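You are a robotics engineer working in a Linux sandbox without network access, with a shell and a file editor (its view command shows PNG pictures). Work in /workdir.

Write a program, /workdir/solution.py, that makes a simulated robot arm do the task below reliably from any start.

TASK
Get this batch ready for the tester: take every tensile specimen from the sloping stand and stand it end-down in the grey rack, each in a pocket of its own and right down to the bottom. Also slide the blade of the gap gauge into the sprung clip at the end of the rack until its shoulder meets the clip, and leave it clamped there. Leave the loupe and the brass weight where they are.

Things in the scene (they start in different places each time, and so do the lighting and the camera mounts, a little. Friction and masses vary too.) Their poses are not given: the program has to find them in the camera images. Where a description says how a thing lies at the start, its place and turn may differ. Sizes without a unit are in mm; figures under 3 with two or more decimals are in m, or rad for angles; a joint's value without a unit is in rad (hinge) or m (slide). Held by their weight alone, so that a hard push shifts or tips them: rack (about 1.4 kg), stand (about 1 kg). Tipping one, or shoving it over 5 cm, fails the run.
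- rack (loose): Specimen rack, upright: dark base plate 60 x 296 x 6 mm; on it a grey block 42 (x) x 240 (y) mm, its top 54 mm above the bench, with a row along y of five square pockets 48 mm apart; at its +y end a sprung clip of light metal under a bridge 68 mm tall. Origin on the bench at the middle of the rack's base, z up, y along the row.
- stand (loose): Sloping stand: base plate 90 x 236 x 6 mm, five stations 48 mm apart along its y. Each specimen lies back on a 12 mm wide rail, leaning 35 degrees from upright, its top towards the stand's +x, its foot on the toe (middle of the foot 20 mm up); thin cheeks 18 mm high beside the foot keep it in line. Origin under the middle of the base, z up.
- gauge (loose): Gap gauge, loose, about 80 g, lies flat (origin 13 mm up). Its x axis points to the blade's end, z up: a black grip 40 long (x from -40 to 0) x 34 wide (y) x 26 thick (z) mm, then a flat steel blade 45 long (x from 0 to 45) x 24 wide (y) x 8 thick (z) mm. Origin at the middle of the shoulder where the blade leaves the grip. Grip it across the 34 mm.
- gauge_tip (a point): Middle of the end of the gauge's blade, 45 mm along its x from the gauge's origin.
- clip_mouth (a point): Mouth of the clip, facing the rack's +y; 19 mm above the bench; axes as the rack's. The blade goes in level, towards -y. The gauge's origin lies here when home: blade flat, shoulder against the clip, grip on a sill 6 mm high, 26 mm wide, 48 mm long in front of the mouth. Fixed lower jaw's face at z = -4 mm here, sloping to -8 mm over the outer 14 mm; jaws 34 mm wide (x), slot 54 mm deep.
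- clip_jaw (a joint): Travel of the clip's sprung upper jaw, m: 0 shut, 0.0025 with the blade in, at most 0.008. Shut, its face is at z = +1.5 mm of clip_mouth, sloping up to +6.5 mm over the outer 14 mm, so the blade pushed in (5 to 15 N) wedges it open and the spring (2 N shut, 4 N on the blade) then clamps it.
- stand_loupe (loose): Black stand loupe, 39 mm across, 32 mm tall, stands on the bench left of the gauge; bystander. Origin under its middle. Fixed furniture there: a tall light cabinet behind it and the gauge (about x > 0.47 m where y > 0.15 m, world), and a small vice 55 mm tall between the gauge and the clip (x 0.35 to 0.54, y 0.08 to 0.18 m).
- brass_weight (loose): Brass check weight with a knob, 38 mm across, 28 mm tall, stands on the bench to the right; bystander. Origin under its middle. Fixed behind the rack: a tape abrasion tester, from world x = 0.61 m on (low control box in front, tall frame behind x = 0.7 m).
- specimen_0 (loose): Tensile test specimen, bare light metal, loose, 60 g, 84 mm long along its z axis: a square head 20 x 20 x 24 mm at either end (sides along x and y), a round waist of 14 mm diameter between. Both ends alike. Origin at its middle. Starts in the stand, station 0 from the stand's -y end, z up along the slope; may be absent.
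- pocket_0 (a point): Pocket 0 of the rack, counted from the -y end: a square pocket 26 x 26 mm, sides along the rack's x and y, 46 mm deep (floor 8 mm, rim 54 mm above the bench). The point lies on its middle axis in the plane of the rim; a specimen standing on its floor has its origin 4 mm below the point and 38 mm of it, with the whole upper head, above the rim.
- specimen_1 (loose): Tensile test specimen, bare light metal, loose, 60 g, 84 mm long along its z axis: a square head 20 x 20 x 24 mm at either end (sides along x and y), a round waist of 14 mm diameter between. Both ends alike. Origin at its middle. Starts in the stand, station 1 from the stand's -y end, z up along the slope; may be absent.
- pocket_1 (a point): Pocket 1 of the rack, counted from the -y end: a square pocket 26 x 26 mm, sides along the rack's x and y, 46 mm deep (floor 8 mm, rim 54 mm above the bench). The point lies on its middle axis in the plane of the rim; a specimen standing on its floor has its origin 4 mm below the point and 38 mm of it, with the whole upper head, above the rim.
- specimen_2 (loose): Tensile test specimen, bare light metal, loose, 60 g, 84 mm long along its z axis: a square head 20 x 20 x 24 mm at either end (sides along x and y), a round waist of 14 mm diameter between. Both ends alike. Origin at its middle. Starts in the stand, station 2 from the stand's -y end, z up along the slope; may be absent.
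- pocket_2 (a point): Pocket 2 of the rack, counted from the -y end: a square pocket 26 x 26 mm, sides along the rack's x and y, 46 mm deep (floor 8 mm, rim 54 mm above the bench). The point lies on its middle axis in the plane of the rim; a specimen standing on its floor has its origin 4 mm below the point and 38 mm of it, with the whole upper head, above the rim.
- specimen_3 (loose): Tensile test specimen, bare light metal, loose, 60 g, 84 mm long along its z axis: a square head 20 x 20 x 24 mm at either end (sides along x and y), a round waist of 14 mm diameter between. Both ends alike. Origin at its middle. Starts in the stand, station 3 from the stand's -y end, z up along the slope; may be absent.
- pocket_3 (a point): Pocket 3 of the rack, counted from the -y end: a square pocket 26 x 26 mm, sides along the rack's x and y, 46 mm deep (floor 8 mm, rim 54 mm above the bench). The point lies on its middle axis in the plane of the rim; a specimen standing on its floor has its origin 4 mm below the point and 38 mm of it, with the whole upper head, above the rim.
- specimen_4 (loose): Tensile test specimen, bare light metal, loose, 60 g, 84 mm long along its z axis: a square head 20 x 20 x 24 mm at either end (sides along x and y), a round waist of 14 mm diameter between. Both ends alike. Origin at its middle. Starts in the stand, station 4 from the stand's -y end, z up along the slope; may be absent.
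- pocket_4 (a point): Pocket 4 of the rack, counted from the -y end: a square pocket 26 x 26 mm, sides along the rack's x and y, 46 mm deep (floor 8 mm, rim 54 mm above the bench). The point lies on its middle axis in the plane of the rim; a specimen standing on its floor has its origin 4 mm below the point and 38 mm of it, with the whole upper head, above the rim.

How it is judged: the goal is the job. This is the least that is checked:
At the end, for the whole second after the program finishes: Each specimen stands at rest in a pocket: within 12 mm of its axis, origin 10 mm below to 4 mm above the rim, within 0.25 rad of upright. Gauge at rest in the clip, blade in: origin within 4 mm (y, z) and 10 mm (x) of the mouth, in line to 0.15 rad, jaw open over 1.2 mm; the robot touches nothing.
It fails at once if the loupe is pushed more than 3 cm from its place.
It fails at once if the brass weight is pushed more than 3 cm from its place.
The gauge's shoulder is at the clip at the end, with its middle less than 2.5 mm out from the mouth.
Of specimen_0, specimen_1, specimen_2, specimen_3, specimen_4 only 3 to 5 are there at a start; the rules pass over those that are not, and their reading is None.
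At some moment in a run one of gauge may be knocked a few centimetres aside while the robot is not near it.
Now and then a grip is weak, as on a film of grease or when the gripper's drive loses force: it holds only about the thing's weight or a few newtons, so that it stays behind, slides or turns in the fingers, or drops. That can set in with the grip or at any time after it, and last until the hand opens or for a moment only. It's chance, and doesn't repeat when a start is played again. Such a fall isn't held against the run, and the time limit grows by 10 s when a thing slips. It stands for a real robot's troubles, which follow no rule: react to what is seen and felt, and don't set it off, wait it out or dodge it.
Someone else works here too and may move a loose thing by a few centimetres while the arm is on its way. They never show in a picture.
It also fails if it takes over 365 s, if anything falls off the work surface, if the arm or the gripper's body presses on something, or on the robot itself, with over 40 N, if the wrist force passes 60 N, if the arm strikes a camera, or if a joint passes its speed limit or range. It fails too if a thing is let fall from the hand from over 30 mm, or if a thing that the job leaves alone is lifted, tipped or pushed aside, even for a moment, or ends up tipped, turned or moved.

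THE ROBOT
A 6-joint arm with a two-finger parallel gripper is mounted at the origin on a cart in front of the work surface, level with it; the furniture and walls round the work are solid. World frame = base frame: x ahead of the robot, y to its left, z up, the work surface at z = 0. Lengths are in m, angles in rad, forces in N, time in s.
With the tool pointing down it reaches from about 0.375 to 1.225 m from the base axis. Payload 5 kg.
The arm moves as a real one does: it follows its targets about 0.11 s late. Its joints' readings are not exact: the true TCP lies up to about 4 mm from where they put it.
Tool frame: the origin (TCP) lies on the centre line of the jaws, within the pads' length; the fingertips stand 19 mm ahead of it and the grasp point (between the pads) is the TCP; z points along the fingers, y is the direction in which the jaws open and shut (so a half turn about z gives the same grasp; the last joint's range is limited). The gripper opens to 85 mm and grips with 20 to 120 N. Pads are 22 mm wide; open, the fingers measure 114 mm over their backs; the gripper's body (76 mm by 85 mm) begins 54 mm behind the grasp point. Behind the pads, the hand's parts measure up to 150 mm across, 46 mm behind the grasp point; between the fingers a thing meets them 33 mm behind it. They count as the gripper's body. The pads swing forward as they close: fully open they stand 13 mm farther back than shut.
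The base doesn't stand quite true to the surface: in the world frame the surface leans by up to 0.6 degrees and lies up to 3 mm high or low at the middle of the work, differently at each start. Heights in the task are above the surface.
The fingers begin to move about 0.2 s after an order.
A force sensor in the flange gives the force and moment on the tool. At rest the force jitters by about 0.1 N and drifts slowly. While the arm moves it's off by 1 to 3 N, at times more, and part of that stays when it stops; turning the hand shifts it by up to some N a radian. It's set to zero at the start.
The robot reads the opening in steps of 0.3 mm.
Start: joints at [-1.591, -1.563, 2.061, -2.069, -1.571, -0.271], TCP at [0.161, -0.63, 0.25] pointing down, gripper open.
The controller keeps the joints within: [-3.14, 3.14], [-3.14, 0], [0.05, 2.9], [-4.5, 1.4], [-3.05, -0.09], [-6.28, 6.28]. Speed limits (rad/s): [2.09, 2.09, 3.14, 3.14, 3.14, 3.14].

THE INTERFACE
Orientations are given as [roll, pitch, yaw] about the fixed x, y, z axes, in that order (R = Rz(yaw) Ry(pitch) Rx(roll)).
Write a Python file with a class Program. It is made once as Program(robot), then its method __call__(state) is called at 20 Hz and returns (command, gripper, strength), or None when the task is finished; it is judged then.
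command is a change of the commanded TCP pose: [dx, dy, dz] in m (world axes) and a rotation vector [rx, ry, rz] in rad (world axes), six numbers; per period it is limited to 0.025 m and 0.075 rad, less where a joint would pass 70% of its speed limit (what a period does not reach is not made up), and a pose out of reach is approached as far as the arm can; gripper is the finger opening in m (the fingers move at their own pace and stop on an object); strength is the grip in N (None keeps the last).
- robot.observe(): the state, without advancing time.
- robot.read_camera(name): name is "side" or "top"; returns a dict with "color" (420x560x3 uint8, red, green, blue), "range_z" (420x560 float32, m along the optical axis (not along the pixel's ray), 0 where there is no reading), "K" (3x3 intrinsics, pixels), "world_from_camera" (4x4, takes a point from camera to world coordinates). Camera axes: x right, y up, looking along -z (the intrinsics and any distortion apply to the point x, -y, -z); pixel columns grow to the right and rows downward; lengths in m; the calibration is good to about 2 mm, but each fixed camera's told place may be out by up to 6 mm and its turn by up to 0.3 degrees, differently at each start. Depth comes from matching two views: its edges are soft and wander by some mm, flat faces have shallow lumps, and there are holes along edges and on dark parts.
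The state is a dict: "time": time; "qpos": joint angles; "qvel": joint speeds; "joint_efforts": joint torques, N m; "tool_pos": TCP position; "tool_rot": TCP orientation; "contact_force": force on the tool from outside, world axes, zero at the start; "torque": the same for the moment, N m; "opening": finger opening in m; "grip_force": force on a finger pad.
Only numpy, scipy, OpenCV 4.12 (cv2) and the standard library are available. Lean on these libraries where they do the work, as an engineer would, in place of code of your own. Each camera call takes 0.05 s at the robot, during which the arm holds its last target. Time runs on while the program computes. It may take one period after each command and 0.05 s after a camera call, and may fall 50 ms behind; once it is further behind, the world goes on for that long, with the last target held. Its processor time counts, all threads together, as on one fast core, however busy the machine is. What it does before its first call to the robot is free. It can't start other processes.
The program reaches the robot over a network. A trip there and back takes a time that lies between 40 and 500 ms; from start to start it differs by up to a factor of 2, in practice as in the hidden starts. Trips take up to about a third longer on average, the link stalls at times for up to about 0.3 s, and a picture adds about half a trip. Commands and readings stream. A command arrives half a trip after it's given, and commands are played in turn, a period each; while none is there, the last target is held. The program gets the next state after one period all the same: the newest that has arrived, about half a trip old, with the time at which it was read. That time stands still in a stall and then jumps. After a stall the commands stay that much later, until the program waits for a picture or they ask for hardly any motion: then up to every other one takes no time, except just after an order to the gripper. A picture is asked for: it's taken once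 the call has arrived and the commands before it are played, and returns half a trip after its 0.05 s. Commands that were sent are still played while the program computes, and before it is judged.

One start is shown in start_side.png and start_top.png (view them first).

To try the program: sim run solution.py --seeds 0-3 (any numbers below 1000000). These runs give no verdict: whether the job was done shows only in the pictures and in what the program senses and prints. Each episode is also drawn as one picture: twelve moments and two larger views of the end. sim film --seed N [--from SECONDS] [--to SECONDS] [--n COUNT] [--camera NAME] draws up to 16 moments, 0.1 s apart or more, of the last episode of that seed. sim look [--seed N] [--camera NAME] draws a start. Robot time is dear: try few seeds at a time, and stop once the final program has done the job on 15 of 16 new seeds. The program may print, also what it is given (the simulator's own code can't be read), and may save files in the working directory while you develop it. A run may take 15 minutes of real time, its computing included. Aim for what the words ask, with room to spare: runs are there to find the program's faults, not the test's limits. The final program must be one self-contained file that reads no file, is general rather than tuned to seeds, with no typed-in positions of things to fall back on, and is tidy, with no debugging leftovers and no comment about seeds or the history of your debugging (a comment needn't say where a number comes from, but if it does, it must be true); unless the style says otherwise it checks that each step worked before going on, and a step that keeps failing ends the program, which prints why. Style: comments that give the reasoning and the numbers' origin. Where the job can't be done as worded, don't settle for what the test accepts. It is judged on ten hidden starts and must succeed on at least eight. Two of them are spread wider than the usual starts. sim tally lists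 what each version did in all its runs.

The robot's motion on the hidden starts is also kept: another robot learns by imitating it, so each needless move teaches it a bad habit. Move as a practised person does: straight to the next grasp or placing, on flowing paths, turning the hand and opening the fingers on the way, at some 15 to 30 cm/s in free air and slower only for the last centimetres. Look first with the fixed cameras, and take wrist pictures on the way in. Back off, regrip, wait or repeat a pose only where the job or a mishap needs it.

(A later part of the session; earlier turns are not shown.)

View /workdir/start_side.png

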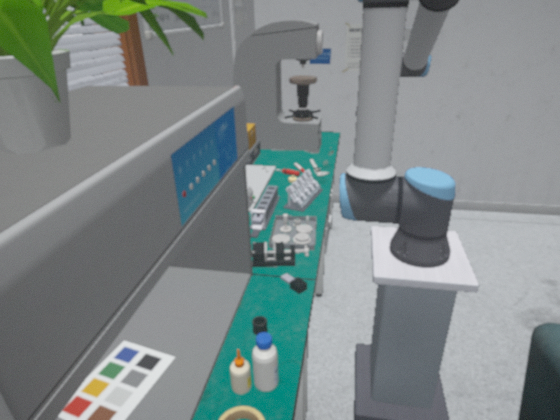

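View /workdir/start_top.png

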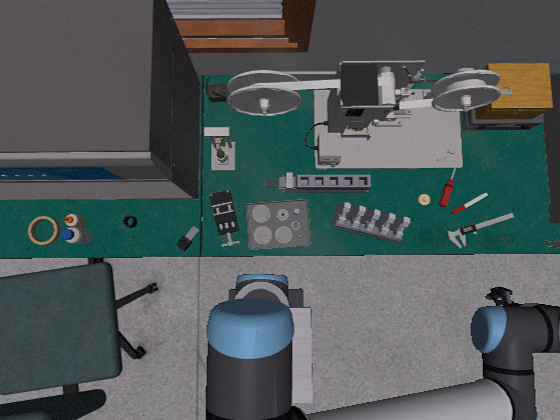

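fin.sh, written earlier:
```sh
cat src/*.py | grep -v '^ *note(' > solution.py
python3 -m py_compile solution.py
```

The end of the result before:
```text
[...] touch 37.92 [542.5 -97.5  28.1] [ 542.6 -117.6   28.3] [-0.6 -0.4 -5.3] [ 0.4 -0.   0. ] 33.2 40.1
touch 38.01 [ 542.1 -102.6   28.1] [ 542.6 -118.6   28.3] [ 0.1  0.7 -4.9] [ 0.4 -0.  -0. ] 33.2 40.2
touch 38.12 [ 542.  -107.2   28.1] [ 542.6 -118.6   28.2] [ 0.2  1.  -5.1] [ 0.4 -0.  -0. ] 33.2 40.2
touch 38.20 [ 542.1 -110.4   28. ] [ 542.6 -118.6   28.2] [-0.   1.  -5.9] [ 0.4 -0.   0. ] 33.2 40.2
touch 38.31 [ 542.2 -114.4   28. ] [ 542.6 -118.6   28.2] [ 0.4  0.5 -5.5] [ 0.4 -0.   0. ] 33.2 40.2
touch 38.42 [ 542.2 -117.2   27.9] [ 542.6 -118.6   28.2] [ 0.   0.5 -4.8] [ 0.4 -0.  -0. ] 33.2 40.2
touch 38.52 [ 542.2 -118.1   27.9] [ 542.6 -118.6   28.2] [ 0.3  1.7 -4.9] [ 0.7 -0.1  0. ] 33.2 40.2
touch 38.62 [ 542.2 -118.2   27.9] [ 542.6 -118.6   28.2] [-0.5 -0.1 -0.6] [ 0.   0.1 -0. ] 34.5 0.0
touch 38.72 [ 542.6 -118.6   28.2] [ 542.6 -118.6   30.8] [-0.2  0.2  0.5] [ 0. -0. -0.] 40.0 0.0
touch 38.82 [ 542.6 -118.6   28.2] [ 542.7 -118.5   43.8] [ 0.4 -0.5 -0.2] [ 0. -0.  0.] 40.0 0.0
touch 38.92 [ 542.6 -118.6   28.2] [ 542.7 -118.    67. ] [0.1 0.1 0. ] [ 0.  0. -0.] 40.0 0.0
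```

```bash
cd /workdir && export OMP_NUM_THREADS=1 && sh fin.sh; awk 'length>120' solution.py; sed -n '/^SPECIMEN_WIDTH/,/^MAX_SETBACKS/p;/# ---- gauge/,/def shift_rack/p;/def clamp_gauge/,/def sense/p' solution.py; python3 - <<'E'
import re,ast
s=open('/workdir/solution.py').read()
t=ast.parse(s);names=set()
for n in ast.walk(t):
    if isinstance(n,(ast.FunctionDef,ast.ClassDef)): names.add(n.name)
    if isinstance(n,ast.Name) and isinstance(n.ctx,ast.Store): names.add(n.id)
    if isinstance(n,ast.Attribute) and isinstance(n.ctx,ast.Store): names.add(n.attr)
    if isinstance(n,ast.alias): names.add(n.asname or n.name)
    if isinstance(n,ast.arg): names.add(n.arg)
print([n for n in names if len(re.findall(r'\b'+n+r'\b',s))<2])
import builtins
print({n.id for n in ast.walk(t) if isinstance(n,ast.Name) and n.id not in names and not hasattr(builtins,n.id)})
E
```

```text
SPECIMEN_WIDTH, GAUGE_WIDTH = .020, .034
SPECIMEN_GRIP = .032 * Z  # the pads cover the upper head; the tips stay 9 mm over the rim
# Ways to hold the gauge, as (TCP from its origin, width): by the grip, or else by the blade. Lying
# flat, the tips stay 5 mm over the bench and 6 mm from the clip. On its edge it is held so high
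# that no finger comes under it when it is tipped over.
FLAT_HOLDS = ((-.017, 0, .010), GAUGE_WIDTH), ((.026, 0, .011), .024)
EDGE_HOLDS = ((-.020, 0, .021), .026), ((.020, 0, .014), .008)
# Ways for a leaning hand to pinch it, as (place along it, width, height of the upper edge). Such a
# hand has the grip by its edges, 34 to 40 mm apart.
PINCHES = (-.018, .0365, .026), (-.028, .0365, .026), (.026, .0245, .017)
SPECIMEN_OPENING = .034  # 7 mm clear of the head, and about as much of the neighbours
GAUGE_RELEASE = .040  # it is centred in the fingers by then, and room at the clip can be short
CARRY = .185  # TCP height at which a hanging specimen clears the others, 95 mm tall, by 15 mm
OVER_SPECIMENS = .135  # the empty fingers clear the racked specimens by 24 mm
GAUGE_CARRY = .105  # the gauge clears the vice, 55 mm tall, by 27 mm
CORNER = np.array([.41, .11])  # a way through here keeps the wrist off the cabinet's corner
# Where the arm leaves the top camera a clear view: of everything, of all to the right of the
# vice, and of all to the left of it.
LOOKOUT_RIGHT, LOOKOUT_LEFT, LOOKOUT_GAUGE = np.array([(.36, -.58, .20), (.39, .12, .17), (.43, -.03, .14)])
GAUGE_SIDE = pose((.47, .15, 0))  # middle of the stretch of bench that the gauge travels over
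RUN_UP = .057  # from the gauge's shoulder to the mouth at the start of the stroke; the sill is 48 mm
WEDGED = .020  # the same when the blade is well through the wedge, which it meets at about 35 mm
BRISK = .2  # see stroke()
BELOW_SILL = FLAT[2, 3] - HOME[2, 3]  # height of the gauge on the bench, from its height at home
OVERRUN = .002  # past the clip's mouth, so that the shoulder meets it: the blade's y is good to 1 mm
HOME_TOLERANCE = .0016  # nearly three standard deviations of gauge_out()
# Sideways shifts to try when a specimen meets the rim. It has 3 mm of play each way, so that steps
# of 4.5 mm leave no gaps.
RIM_SEARCH = np.array([(0, 0), (0, 1), (0, -1), (1, 0), (-1, 0), (1, 1), (-1, -1), (1, -1), (-1, 1),
                       (0, 2), (0, -2), (2, 0), (-2, 0)]) * .0045
# A stop this far short of the seat is the rim, not the floor: the rim is 46 mm up, and a specimen
# can be pushed 23 mm up between the fingers.
SEATED = .018
MAX_SHIFT = .043  # of the rack; the stroke adds up to 4 mm, and 5 cm would fail the job
MAX_SETBACKS = 7
    # ---- gauge

    def at_clip(self, grip, out, up=0., aside=0.):
        """The tool pose that holds the gauge square to the clip: out, up and aside from home."""
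        return self.rack.T @ HOME @ pose((-out, aside, up)) @ grip

    def crowding(self, rack, grip, margin=0., aside=0.):
        """How many points of the hand and the gauge would be in the furniture on the way into the
        clip, with the rack in the given pose and the stroke begun `aside`."""
        gauge = outline(GAUGE) + 2 * MM * Z  # raised, as it is meant to touch the bench
        points = np.r_[apply(grip, hand_outline(GAUGE_RELEASE + 2 * margin)), gauge]
        stages = ((-RUN_UP - margin, aside, BELOW_SILL), (-(RUN_UP + WEDGED) / 2, aside / 2, 0),
                  (-WEDGED, 0, 0), (0, 0, 0))
        return sum(self.furniture.hits(apply(rack @ HOME @ pose(stage), points)) for stage in stages)

    def sidestep(self, grip):
        """How far out of line to begin the stroke, away from the tray and the vice. Of up to 9 mm,
        4 mm are left at the wedge, where the jaws stand 5 mm beyond the blade on either side."""
        return min(np.arange(4) * .003, key=lambda aside: self.crowding(self.rack.T, grip, .004, aside))

    def roomier_place(self):
        """The rack can stand so that the tray, the vice or the cabinet leave the hand no room in
        front of the clip. Then this is the nearest pose that gives room, or the most room, with the
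        clip swung out and the rack drawn back along its row, short of whatever stands behind it.
        Otherwise None."""
        grips = [pose(FLAT_HOLDS[0][0]) @ DOWN]
        if self.gauge is not None and (plan := self.gauge_grasp(self.gauge)) and plan[2] == GAUGE_WIDTH:
            grips.append(plan[1])

        def crowding(T, margin):
            return sum(self.crowding(T, grip, margin) for grip in grips)

        if not any(self.crowding(self.rack.T, grip, aside=self.sidestep(grip)) for grip in grips):
            return None
        origin = self.rack.T if self.rack_found_at is None else self.rack_found_at
        places = [self.rack.T @ RACK_END @ pose(-back * Y, -swing * Z) @ inverse(RACK_END)
                  for back, swing in product(np.arange(15) * .003, np.arange(11) * .015)]
        behind = apply(RACK_END, [(x, y, .005) for x in np.linspace(-.034, .034, 18) for y in (0, -.008)])
        places = [T for T in places if distance(T, origin) < MAX_SHIFT and not self.furniture.hits(apply(T, behind))]
        best = min(places, key=lambda T: (crowding(T, .004), crowding(T, .008), distance(T @ HOME, self.rack.T @ HOME)),
                   default=self.rack.T)
        return best if distance(best @ HOME, self.rack.T @ HOME) > .004 else None

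    def shift_rack(self, place):
    def clamp_gauge(self):
        """Take the gauge from wherever it is and push it home, then check from above."""
        arm = self.arm
        if self.gauge is None:
            raise Mishap("the gauge is nowhere to be seen")
        self.rise_over_specimens()
        away, plan = distance(self.gauge, self.rack.T @ HOME), self.gauge_grasp(self.gauge)
        if not plan and away > .1 and self.gauge[2, 3] < .015 and (drag := self.drag_plan()):
            yield from self.drag_gauge_clear(*drag)
            return
        # The map's edges are soft, so as a last resort the fingers feel whether there is room after all.
        if not (plan := plan or self.gauge_grasp(self.gauge, np.arange(1, 7) * .008)):
            raise Mishap("there is no room for the hand over the gauge")
        grasp, grip, width, opening, short = plan
        yield from self.go((at_height(grasp, max(GAUGE_CARRY, grasp[2, 3] + .06)), TRAVEL),
                           (grasp @ pose(-max(.05, short + .015) * Z), TRAVEL), opening=opening)
        if away > .1:  # nearer the clip the cabinet is in the side camera's way, and the survey is fresh
            side = yield from self.halt_and_look("side")
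            self.sight_hand(side)
            if self.gauge[2, 3] < .015 and not in_place(side, GAUGE, self.gauge, self.leeway()):
                self.setback("the gauge has been moved")
                yield from self.refind_gauge()
                return
        tight = not self.furniture.clear(grasp, opening + .008)  # the hand's place is good to about 3 mm
        if short or tight or (self.gauge[2, 3] > .015 and self.gauge_out is None):  # hemmed in, or not lying flat
            reached = yield from self.feel_in(grasp, max(short + .01, .03 * tight))
            grasp, grip = reached, grip @ inverse(grasp) @ reached
        else:
            yield from self.reach_in(grasp, (grasp @ pose(-.045 * Z), TRAVEL / 2))

        if self.gauge_on_edge():
            yield from self.tip_gauge_over(grasp, grip, width, opening)
            raise Mishap("the gauge had fallen on its edge, and was tipped over")
        if self.gauge_out is None:
            yield from self.stroke(*(yield from self.bring_gauge(grasp, grip, width, opening, away)))
        else:  # past the wedge it slides easily
            yield from self.close_on(GAUGE_WIDTH, 40, opening)
            yield from arm.move((self.at_clip(grip, -OVERRUN, .5 * MM), CREEP), stop=arm.grip.weakened)
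        yield from self.let_go(GAUGE_RELEASE)
        self.way_out = [(moved(arm.target(), .07 * Z), TRAVEL)]
        yield from self.survey(LOOKOUT_LEFT)
        if self.gauge_out is None or self.gauge_out > HOME_TOLERANCE:
            self.setback("the gauge is not home in the clip")

    def bring_gauge(self, grasp, grip, width, opening, away):
        """Carry the gauge to the start of the stroke and touch it down on the bench there.
        Returns the grip, whether it was seen, the sidestep, and how much too high the bench was felt."""
        arm = self.arm
        start = self.at_clip(grip, RUN_UP, BELOW_SILL, self.sidestep(grip))
        if away > .1:
            legs = [(moved(grasp, .025 * Z), NEAR), (at_height(grasp, max(GAUGE_CARRY, grasp[2, 3] + .04)), TRAVEL),
                    (at_height(start, GAUGE_CARRY - .015), TRAVEL)]
        else:  # the blade may be in the mouth, so it is drawn out before it is lifted far
            legs = [(moved(grasp, .002 * Z), CREEP), (at_height(start, grasp[2, 3] + .008), NEAR)]
        # Held by its blade, or taken from where it did not lie flat, it has to be gripped afresh.
        askew = width != GAUGE_WIDTH or away < RUN_UP - .007 or self.gauge[2, 3] > .015
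        yield from self.pick_up(grasp, width, 40, opening, *legs)
        self.check_held("the gauge", width)

        top = yield from self.halt_and_look("top")  # the side camera has the cabinet in its way
        self.check_held("the gauge", width)  # readings lag, so a loss at the end shows only now
        if not in_place(top, self.rack.shape(), self.rack.T):
            askew |= self.rack.follow(top) is None
        # Where the blade shows beside the wrist, its place is taken from the same picture as the
        # clip's. If the gauge has turned or slid in the fingers, the blade sags.
        T = arm.tool() @ inverse(grip)
        sag = depth_gap(top, BLADE_TOP, T)
        if seen := abs(sag) < .007:
            back = drawn_back(top, self.rack, T, -10, 12)
            grip = pose(back * X) @ grip
        aside = self.sidestep(grip)
        start = self.at_clip(grip, RUN_UP, BELOW_SILL, aside)
        faltered = arm.grip.faltered()
        askew |= sag > .007  # sound grips show up to 4 mm either way
        doubt = .012 + 1.5 * np.fmax(sag, 0) if askew or faltered else .0035  # in the height of its lowest point
        if faltered and not sag > -.01:  # the blade is hidden, and may hang anyhow
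            askew, doubt = True, np.inf
        if self.crowding(self.rack.T, grip, aside=aside):  # no shift could give room for sure
            doubt = np.inf

        # The blade must meet the clip's throat at the right height to about 1 mm, finer than the
        # cameras give over this distance (2.3 mm measured). The bench is the reference instead.
        free = min(start[2, 3] + doubt, arm.target()[2, 3])
        yield from arm.move((at_height(start, arm.target()[2, 3]), NEAR), (at_height(start, free + .005), TRAVEL / 2),
                            (at_height(start, free - SHORT_LEAD), CREEP))
        touched = yield from arm.feel(-Z, -free, -start[2, 3] + .0035, SHORT_LEAD)
        error = arm.target()[2, 3] - start[2, 3]
        if askew or not touched or error > .004:
            yield from self.let_go(GAUGE_RELEASE)
            self.way_out = [(moved(arm.target(), .07 * Z), TRAVEL)]
            raise Mishap("the gauge may not sit true in the hand, and was put down", LOOKOUT_LEFT)
        if faltered or arm.grip.weakened():  # it now lies true on the bench, between the fingers
            print(f"At {arm.state['time']:.0f} s: weak grip, gripping again")
            yield from self.let_go(GAUGE_RELEASE)
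            yield from self.close_on(width, 40, GAUGE_RELEASE)
        return grip, seen, aside, error

    def stroke(self, grip, seen, aside, sill):
        """Lift the gauge to the sill and push the blade in. The rack slides at 2.5 to 4 N (measured),
        about what it takes to wedge the jaw open, so a slow push only shoves it along. Its inertia
        holds it for a brisk one: the wedge takes up to 10 mJ more than friction bears, and the
        rack's 1.6 kg would need 18 mJ to keep up at 0.15 m/s, the stroke's peak."""
        arm = self.arm
        up = sill + 1.3 * MM  # too low jams on the fixed jaw; too high only lifts the sprung one
        home = self.rack.T @ HOME
        rest, sliding = np.median(arm.forces, axis=0), []

        def sense():
['__call__', 'Program']
set()
```

```bash
cd /workdir && export OMP_NUM_THREADS=1 && sed -i "s/so that the shoulder meets it: the blade's y is good to 1 mm/so that the shoulder meets it: a blade in view is placed to 1 mm/" src/f_task.py && sh fin.sh; awk 'length>120' solution.py; md5sum solution.py; sim run solution.py --seeds 800-803 2>&1 | cut -c1-220 | grep -v drawn
```

```text
15822cff103cc6aa60eea6c2500f5aab  solution.py
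seed 800: ran (50.07 s, 1.91 s of it while the program computed)
  peaks (forces smoothed over 0.04 s; joint_speed as a share of its limit): {'wrist_N': 22.25, 'joint_speed': 0.47}; upsets: ['rack was moved 15 mm at 3.1 s', 'gauge knocked at 47.5 s']
  printed:
    At 28 s: shifting the rack by 4 mm to make room in front of the clip
    Done: 3 specimens in the rack, the gauge in the clip.
seed 801: ran (51.63 s, 1.27 s of it while the program computed)
  peaks (forces smoothed over 0.04 s; joint_speed as a share of its limit): {'wrist_N': 21.7, 'joint_speed': 0.31}; upsets: ['gauge knocked at 21.3 s']
  printed:
    At 28 s: weak grip, gripping again
    Done: 4 specimens in the rack, the gauge in the clip.
seed 802: ran (74.98 s, 1.98 s of it while the program computed)
  peaks (forces smoothed over 0.04 s; joint_speed as a share of its limit): {'wrist_N': 21.77, 'joint_speed': 0.32}; upsets: ['gauge knocked at 28.6 s']
  printed:
    At 11 s: the specimen did not go in
    At 14 s: the specimen did not go in
    Done: 5 specimens in the rack, the gauge in the clip.
seed 803: ran (55.14 s, 1.76 s of it while the program computed)
  peaks (forces smoothed over 0.04 s; joint_speed as a share of its limit): {'wrist_N': 20.03, 'joint_speed': 0.31}; upsets: ['rack was moved 28 mm at 4.8 s', 'gauge knocked at 11.4 s']
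  printed:
    Done: 4 specimens in the rack, the gauge in the clip.
4 run
```

```bash
cd /workdir && export OMP_NUM_THREADS=1 && sim run solution.py --seeds 804-807 2>&1 | cut -c1-220 | grep -v drawn
```

```text
seed 804: ran (62.35 s, 1.98 s of it while the program computed)
  peaks (forces smoothed over 0.04 s; joint_speed as a share of its limit): {'wrist_N': 25.47, 'joint_speed': 0.31}; upsets: ['rack was moved 20 mm at 7.6 s', 'gauge knocked at 42.8 s']
  printed:
    Done: 4 specimens in the rack, the gauge in the clip.
seed 805: ran (73.91 s, 1.97 s of it while the program computed)
  peaks (forces smoothed over 0.04 s; joint_speed as a share of its limit): {'wrist_N': 19.52, 'joint_speed': 0.34}; upsets: ['gauge knocked at 39.5 s']
  printed:
    At 14 s: weak grip, gripping again
    At 18 s: the specimen's foot is 18 mm off in the hand
    At 23 s: the specimen did not go in
    At 51 s: shifting the rack by 7 mm to make room in front of the clip
    Done: 4 specimens in the rack, the gauge in the clip.
seed 806: ran (61.89 s, 1.81 s of it while the program computed)
  peaks (forces smoothed over 0.04 s; joint_speed as a share of its limit): {'wrist_N': 21.5, 'joint_speed': 0.31}
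  printed:
    At 18 s: the specimen did not go in
    At 21 s: the specimen did not go in
    Done: 4 specimens in the rack, the gauge in the clip.
seed 807: ran (66.23 s, 1.57 s of it while the program computed)
  peaks (forces smoothed over 0.04 s; joint_speed as a share of its limit): {'wrist_N': 26.61, 'joint_speed': 0.3}; upsets: ['rack was moved 32 mm at 3.3 s']
  printed:
    At 14 s: weak grip, gripping again
    At 44 s: weak grip, gripping again
    Done: 5 specimens in the rack, the gauge in the clip.
4 run
```

```bash
cd /workdir && export OMP_NUM_THREADS=1 && sim run solution.py --seeds 808-811 2>&1 | cut -c1-220 | grep -v drawn
```

```text
seed 808: ran (50.52 s, 1.72 s of it while the program computed)
  peaks (forces smoothed over 0.04 s; joint_speed as a share of its limit): {'wrist_N': 21.04, 'joint_speed': 0.3}; upsets: ['rack was moved 28 mm at 2.7 s', 'gauge knocked at 47.7 s']
  printed:
    Done: 4 specimens in the rack, the gauge in the clip.
seed 809: ran (51.44 s, 1.56 s of it while the program computed)
  peaks (forces smoothed over 0.04 s; joint_speed as a share of its limit): {'wrist_N': 20.53, 'joint_speed': 0.31}; upsets: ['gauge knocked at 30.9 s']
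  printed:
    At 5 s: weak grip, gripping again
    Done: 4 specimens in the rack, the gauge in the clip.
seed 810: ran (55.71 s, 1.46 s of it while the program computed)
  peaks (forces smoothed over 0.04 s; joint_speed as a share of its limit): {'wrist_N': 24.87, 'joint_speed': 0.31}
  printed:
    At 6 s: weak grip, gripping again
    Done: 4 specimens in the rack, the gauge in the clip.
seed 811: ran (65.78 s, 1.68 s of it while the program computed)
  peaks (forces smoothed over 0.04 s; joint_speed as a share of its limit): {'wrist_N': 21.86, 'joint_speed': 0.29}; upsets: ['gauge knocked at 20.8 s']
  printed:
    At 20 s: weak grip, gripping again
    Done: 5 specimens in the rack, the gauge in the clip.
4 run
```

```bash
cd /workdir && export OMP_NUM_THREADS=1 && sim run solution.py --seeds 812-815 2>&1 | cut -c1-220 | grep -v drawn; python3 - <<'E'
import glob,cv2,numpy as np,os
ims=[]
for s in range(800,816):
    f=max(glob.glob(f'/workdir/pics/film_*_{s}.png'),key=os.path.getmtime);im=cv2.imread(f)[845:955,110:510]
    im=cv2.resize(im,None,fx=1.9,fy=1.9,interpolation=cv2.INTER_CUBIC);cv2.putText(im,str(s),(5,22),0,.8,(0,255,255),2);ims.append(im)
cv2.imwrite('/workdir/top.png',np.vstack([np.hstack(ims[i:i+2]) for i in range(0,16,2)]))
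E
sim tally | tail -16; md5sum solution.py
```

View /workdir/top.png

```text
seed 812: ran (58.98 s, 1.58 s of it while the program computed)
  peaks (forces smoothed over 0.04 s; joint_speed as a share of its limit): {'wrist_N': 16.25, 'joint_speed': 0.31}
  printed:
    Done: 5 specimens in the rack, the gauge in the clip.
seed 813: ran (43.76 s, 1.74 s of it while the program computed)
  peaks (forces smoothed over 0.04 s; joint_speed as a share of its limit): {'wrist_N': 22.65, 'joint_speed': 0.31}; upsets: ['rack was moved 20 mm at 7.1 s', 'gauge knocked at 25.3 s']
  printed:
    Done: 3 specimens in the rack, the gauge in the clip.
seed 814: ran (63.67 s, 8.68 s of it while the program computed)
  peaks (forces smoothed over 0.04 s; joint_speed as a share of its limit): {'wrist_N': 12.54, 'joint_speed': 0.43}; upsets: ['gauge knocked at 36.8 s']
  printed:
    At 35 s: shifting the rack by 7 mm to make room in front of the clip
    At 45 s: the gauge has been moved
    At 47 s: the gauge is nowhere to be seen
    At 51 s: the gauge is nowhere to be seen
    At 53 s: the gauge is nowhere to be seen
    At 55 s: the gauge is nowhere to be seen
    At 57 s: the gauge is nowhere to be seen
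    At 59 s: the gauge is nowhere to be seen
    At 61 s: the gauge is nowhere to be seen
    Stopped: the gauge is nowhere to be seen, after 7 other setbacks with no progress
seed 815: ran (52.29 s, 1.41 s of it while the program computed)
  peaks (forces smoothed over 0.04 s; joint_speed as a share of its limit): {'wrist_N': 19.94, 'joint_speed': 0.31}
  printed:
    Done: 4 specimens in the rack, the gauge in the clip.
4 run
versions 1-32: 92 runs
version 33, dev.py: 2 runs, on seeds 402,404; peak wrist force 23 N, highest fall 0 mm, largest shift of a thing to be left alone 2 mm
version 34, solution.py: 4 runs, on seeds 500-503; peak wrist force 29 N, highest fall 0 mm, largest shift of a thing to be left alone 1 mm
version 35, dev.py: 1 runs, on seeds 501; peak wrist force 3 N, highest fall 0 mm, largest shift of a thing to be left alone 1 mm
version 36, dev.py: 1 runs, on seeds 501; peak wrist force 20 N, highest fall 0 mm, largest shift of a thing to be left alone 1 mm
version 37, solution.py: 4 runs, on seeds 600-603; peak wrist force 27 N, highest fall 0 mm, largest shift of a thing to be left alone 21 mm
version 38, dev.py: 1 runs, on seeds 600; peak wrist force 21 N, highest fall 0 mm, largest shift of a thing to be left alone 1 mm
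version 39, dev.py: 1 runs, on seeds 600; peak wrist force 13 N, highest fall 0 mm, largest shift of a thing to be left alone 18 mm
version 40, dev.py: 1 runs, on seeds 600; peak wrist force 21 N, highest fall 2 mm, largest shift of a thing to be left alone 18 mm
version 41, solution.py: 12 runs, on seeds 700-711; peak wrist force 27 N, highest fall 10 mm, largest shift of a thing to be left alone 2 mm
version 42, dev.py: 2 runs, on seeds 709,711; peak wrist force 24 N, highest fall 0 mm, largest shift of a thing to be left alone 1 mm
version 43, dev.py: 2 runs, on seeds 701,711; peak wrist force 62 N, highest fall 0 mm, largest shift of a thing to be left alone 1 mm
version 44, solution.py as it stands: 16 runs, on seeds 800-815; peak wrist force 27 N, highest fall 580 mm, largest shift of a thing to be left alone 1 mm
15822cff103cc6aa60eea6c2500f5aab  solution.py
```

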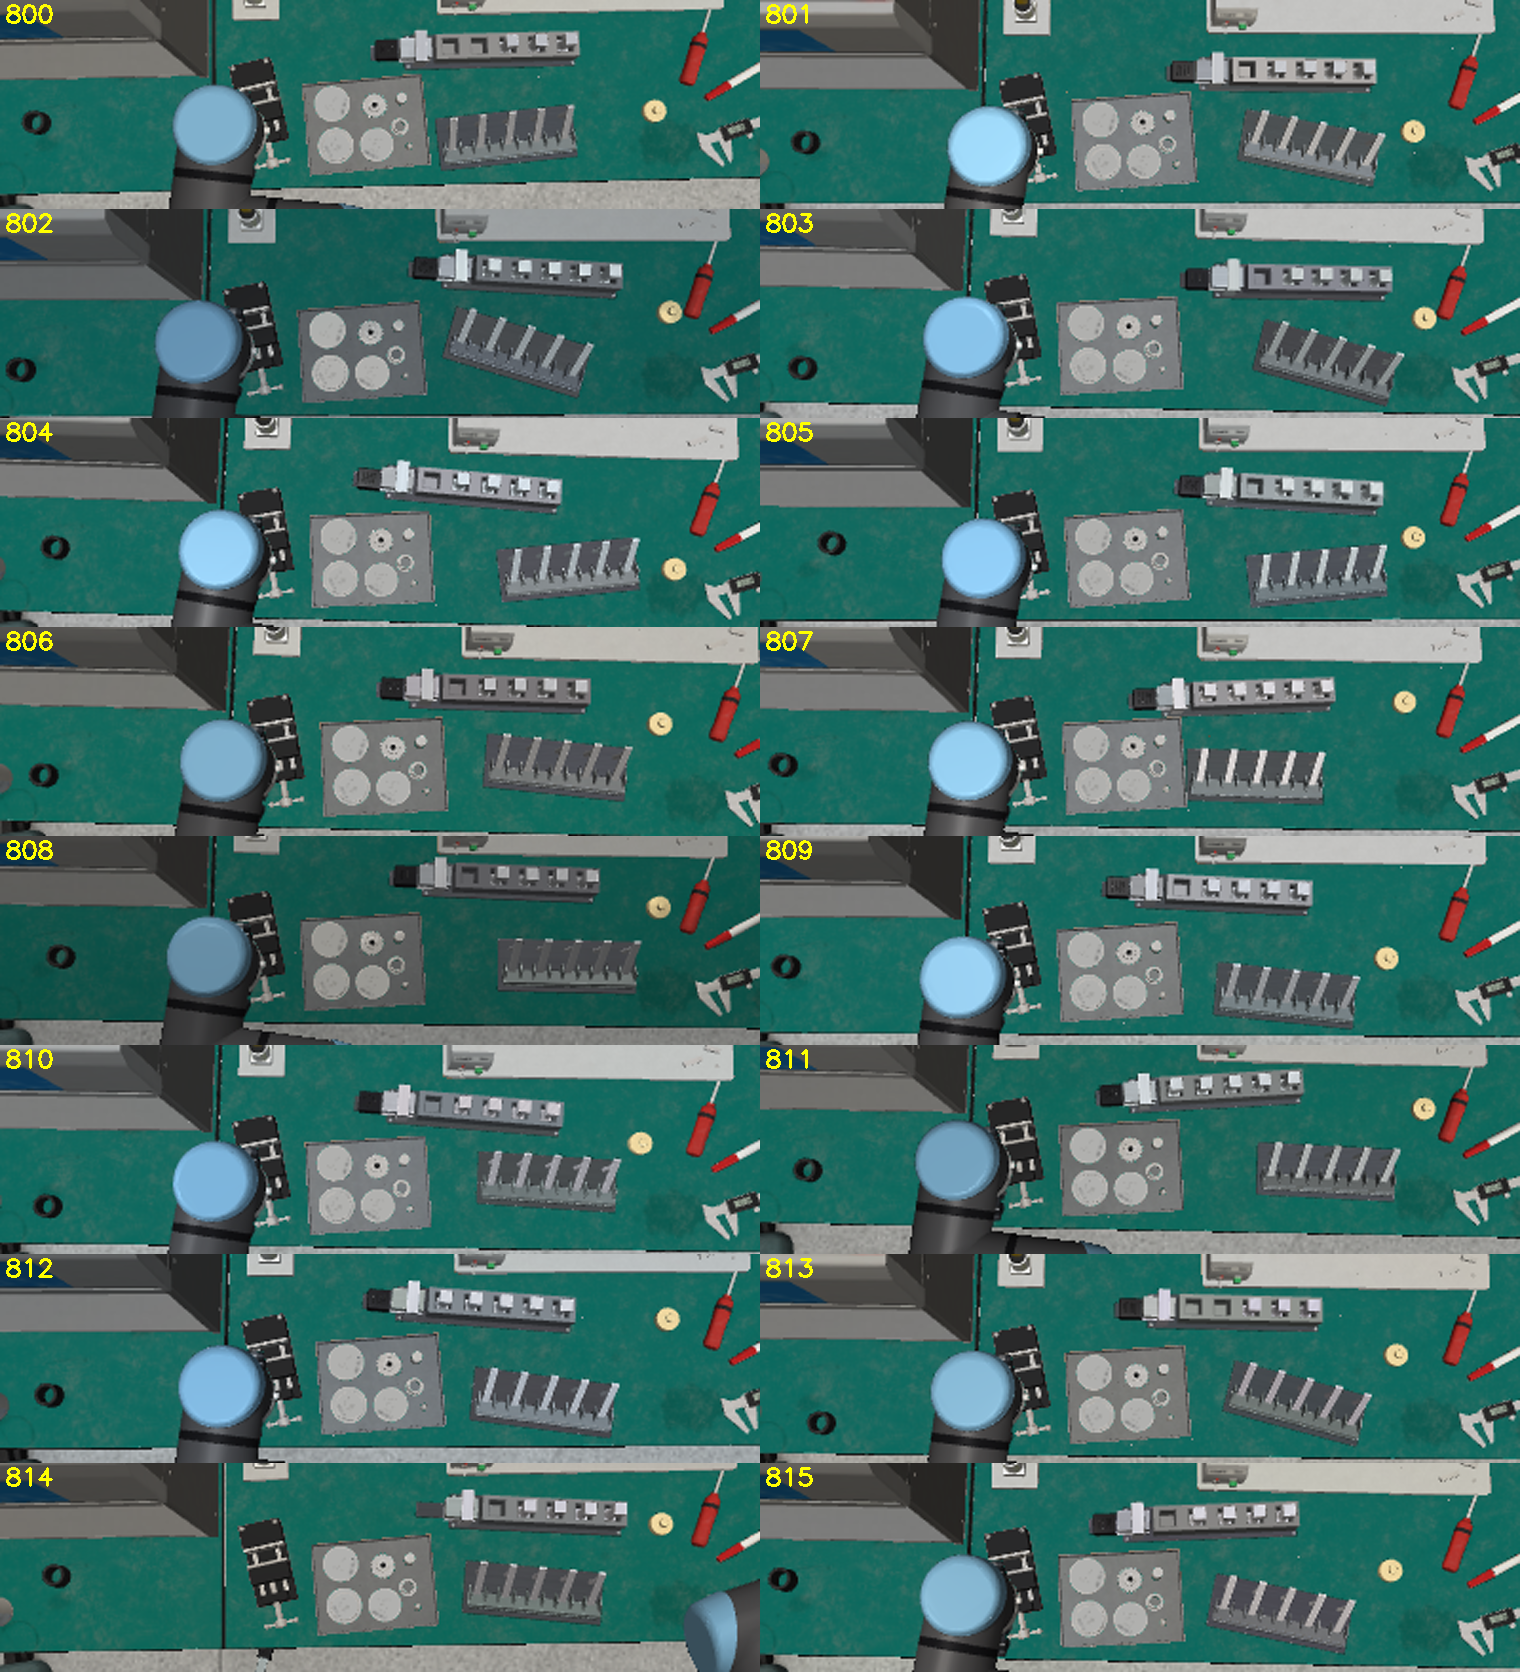

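```bash
cd /workdir && sim film --seed 814 --from 36.5 --to 38.0 --n 6 --camera top; ls -t pics | head -1; cp "pics/$(ls -t pics | head -1)" top.png
```

View /workdir/top.png

```text
picture: /workdir/pics/part_5_814.png
part_5_814.png
```

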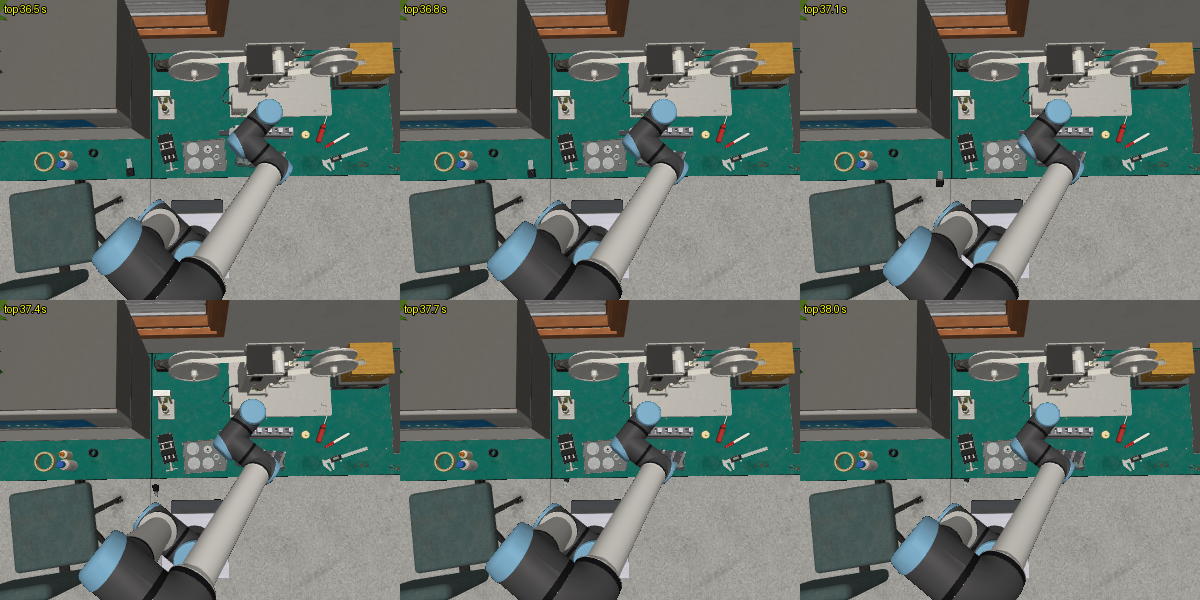

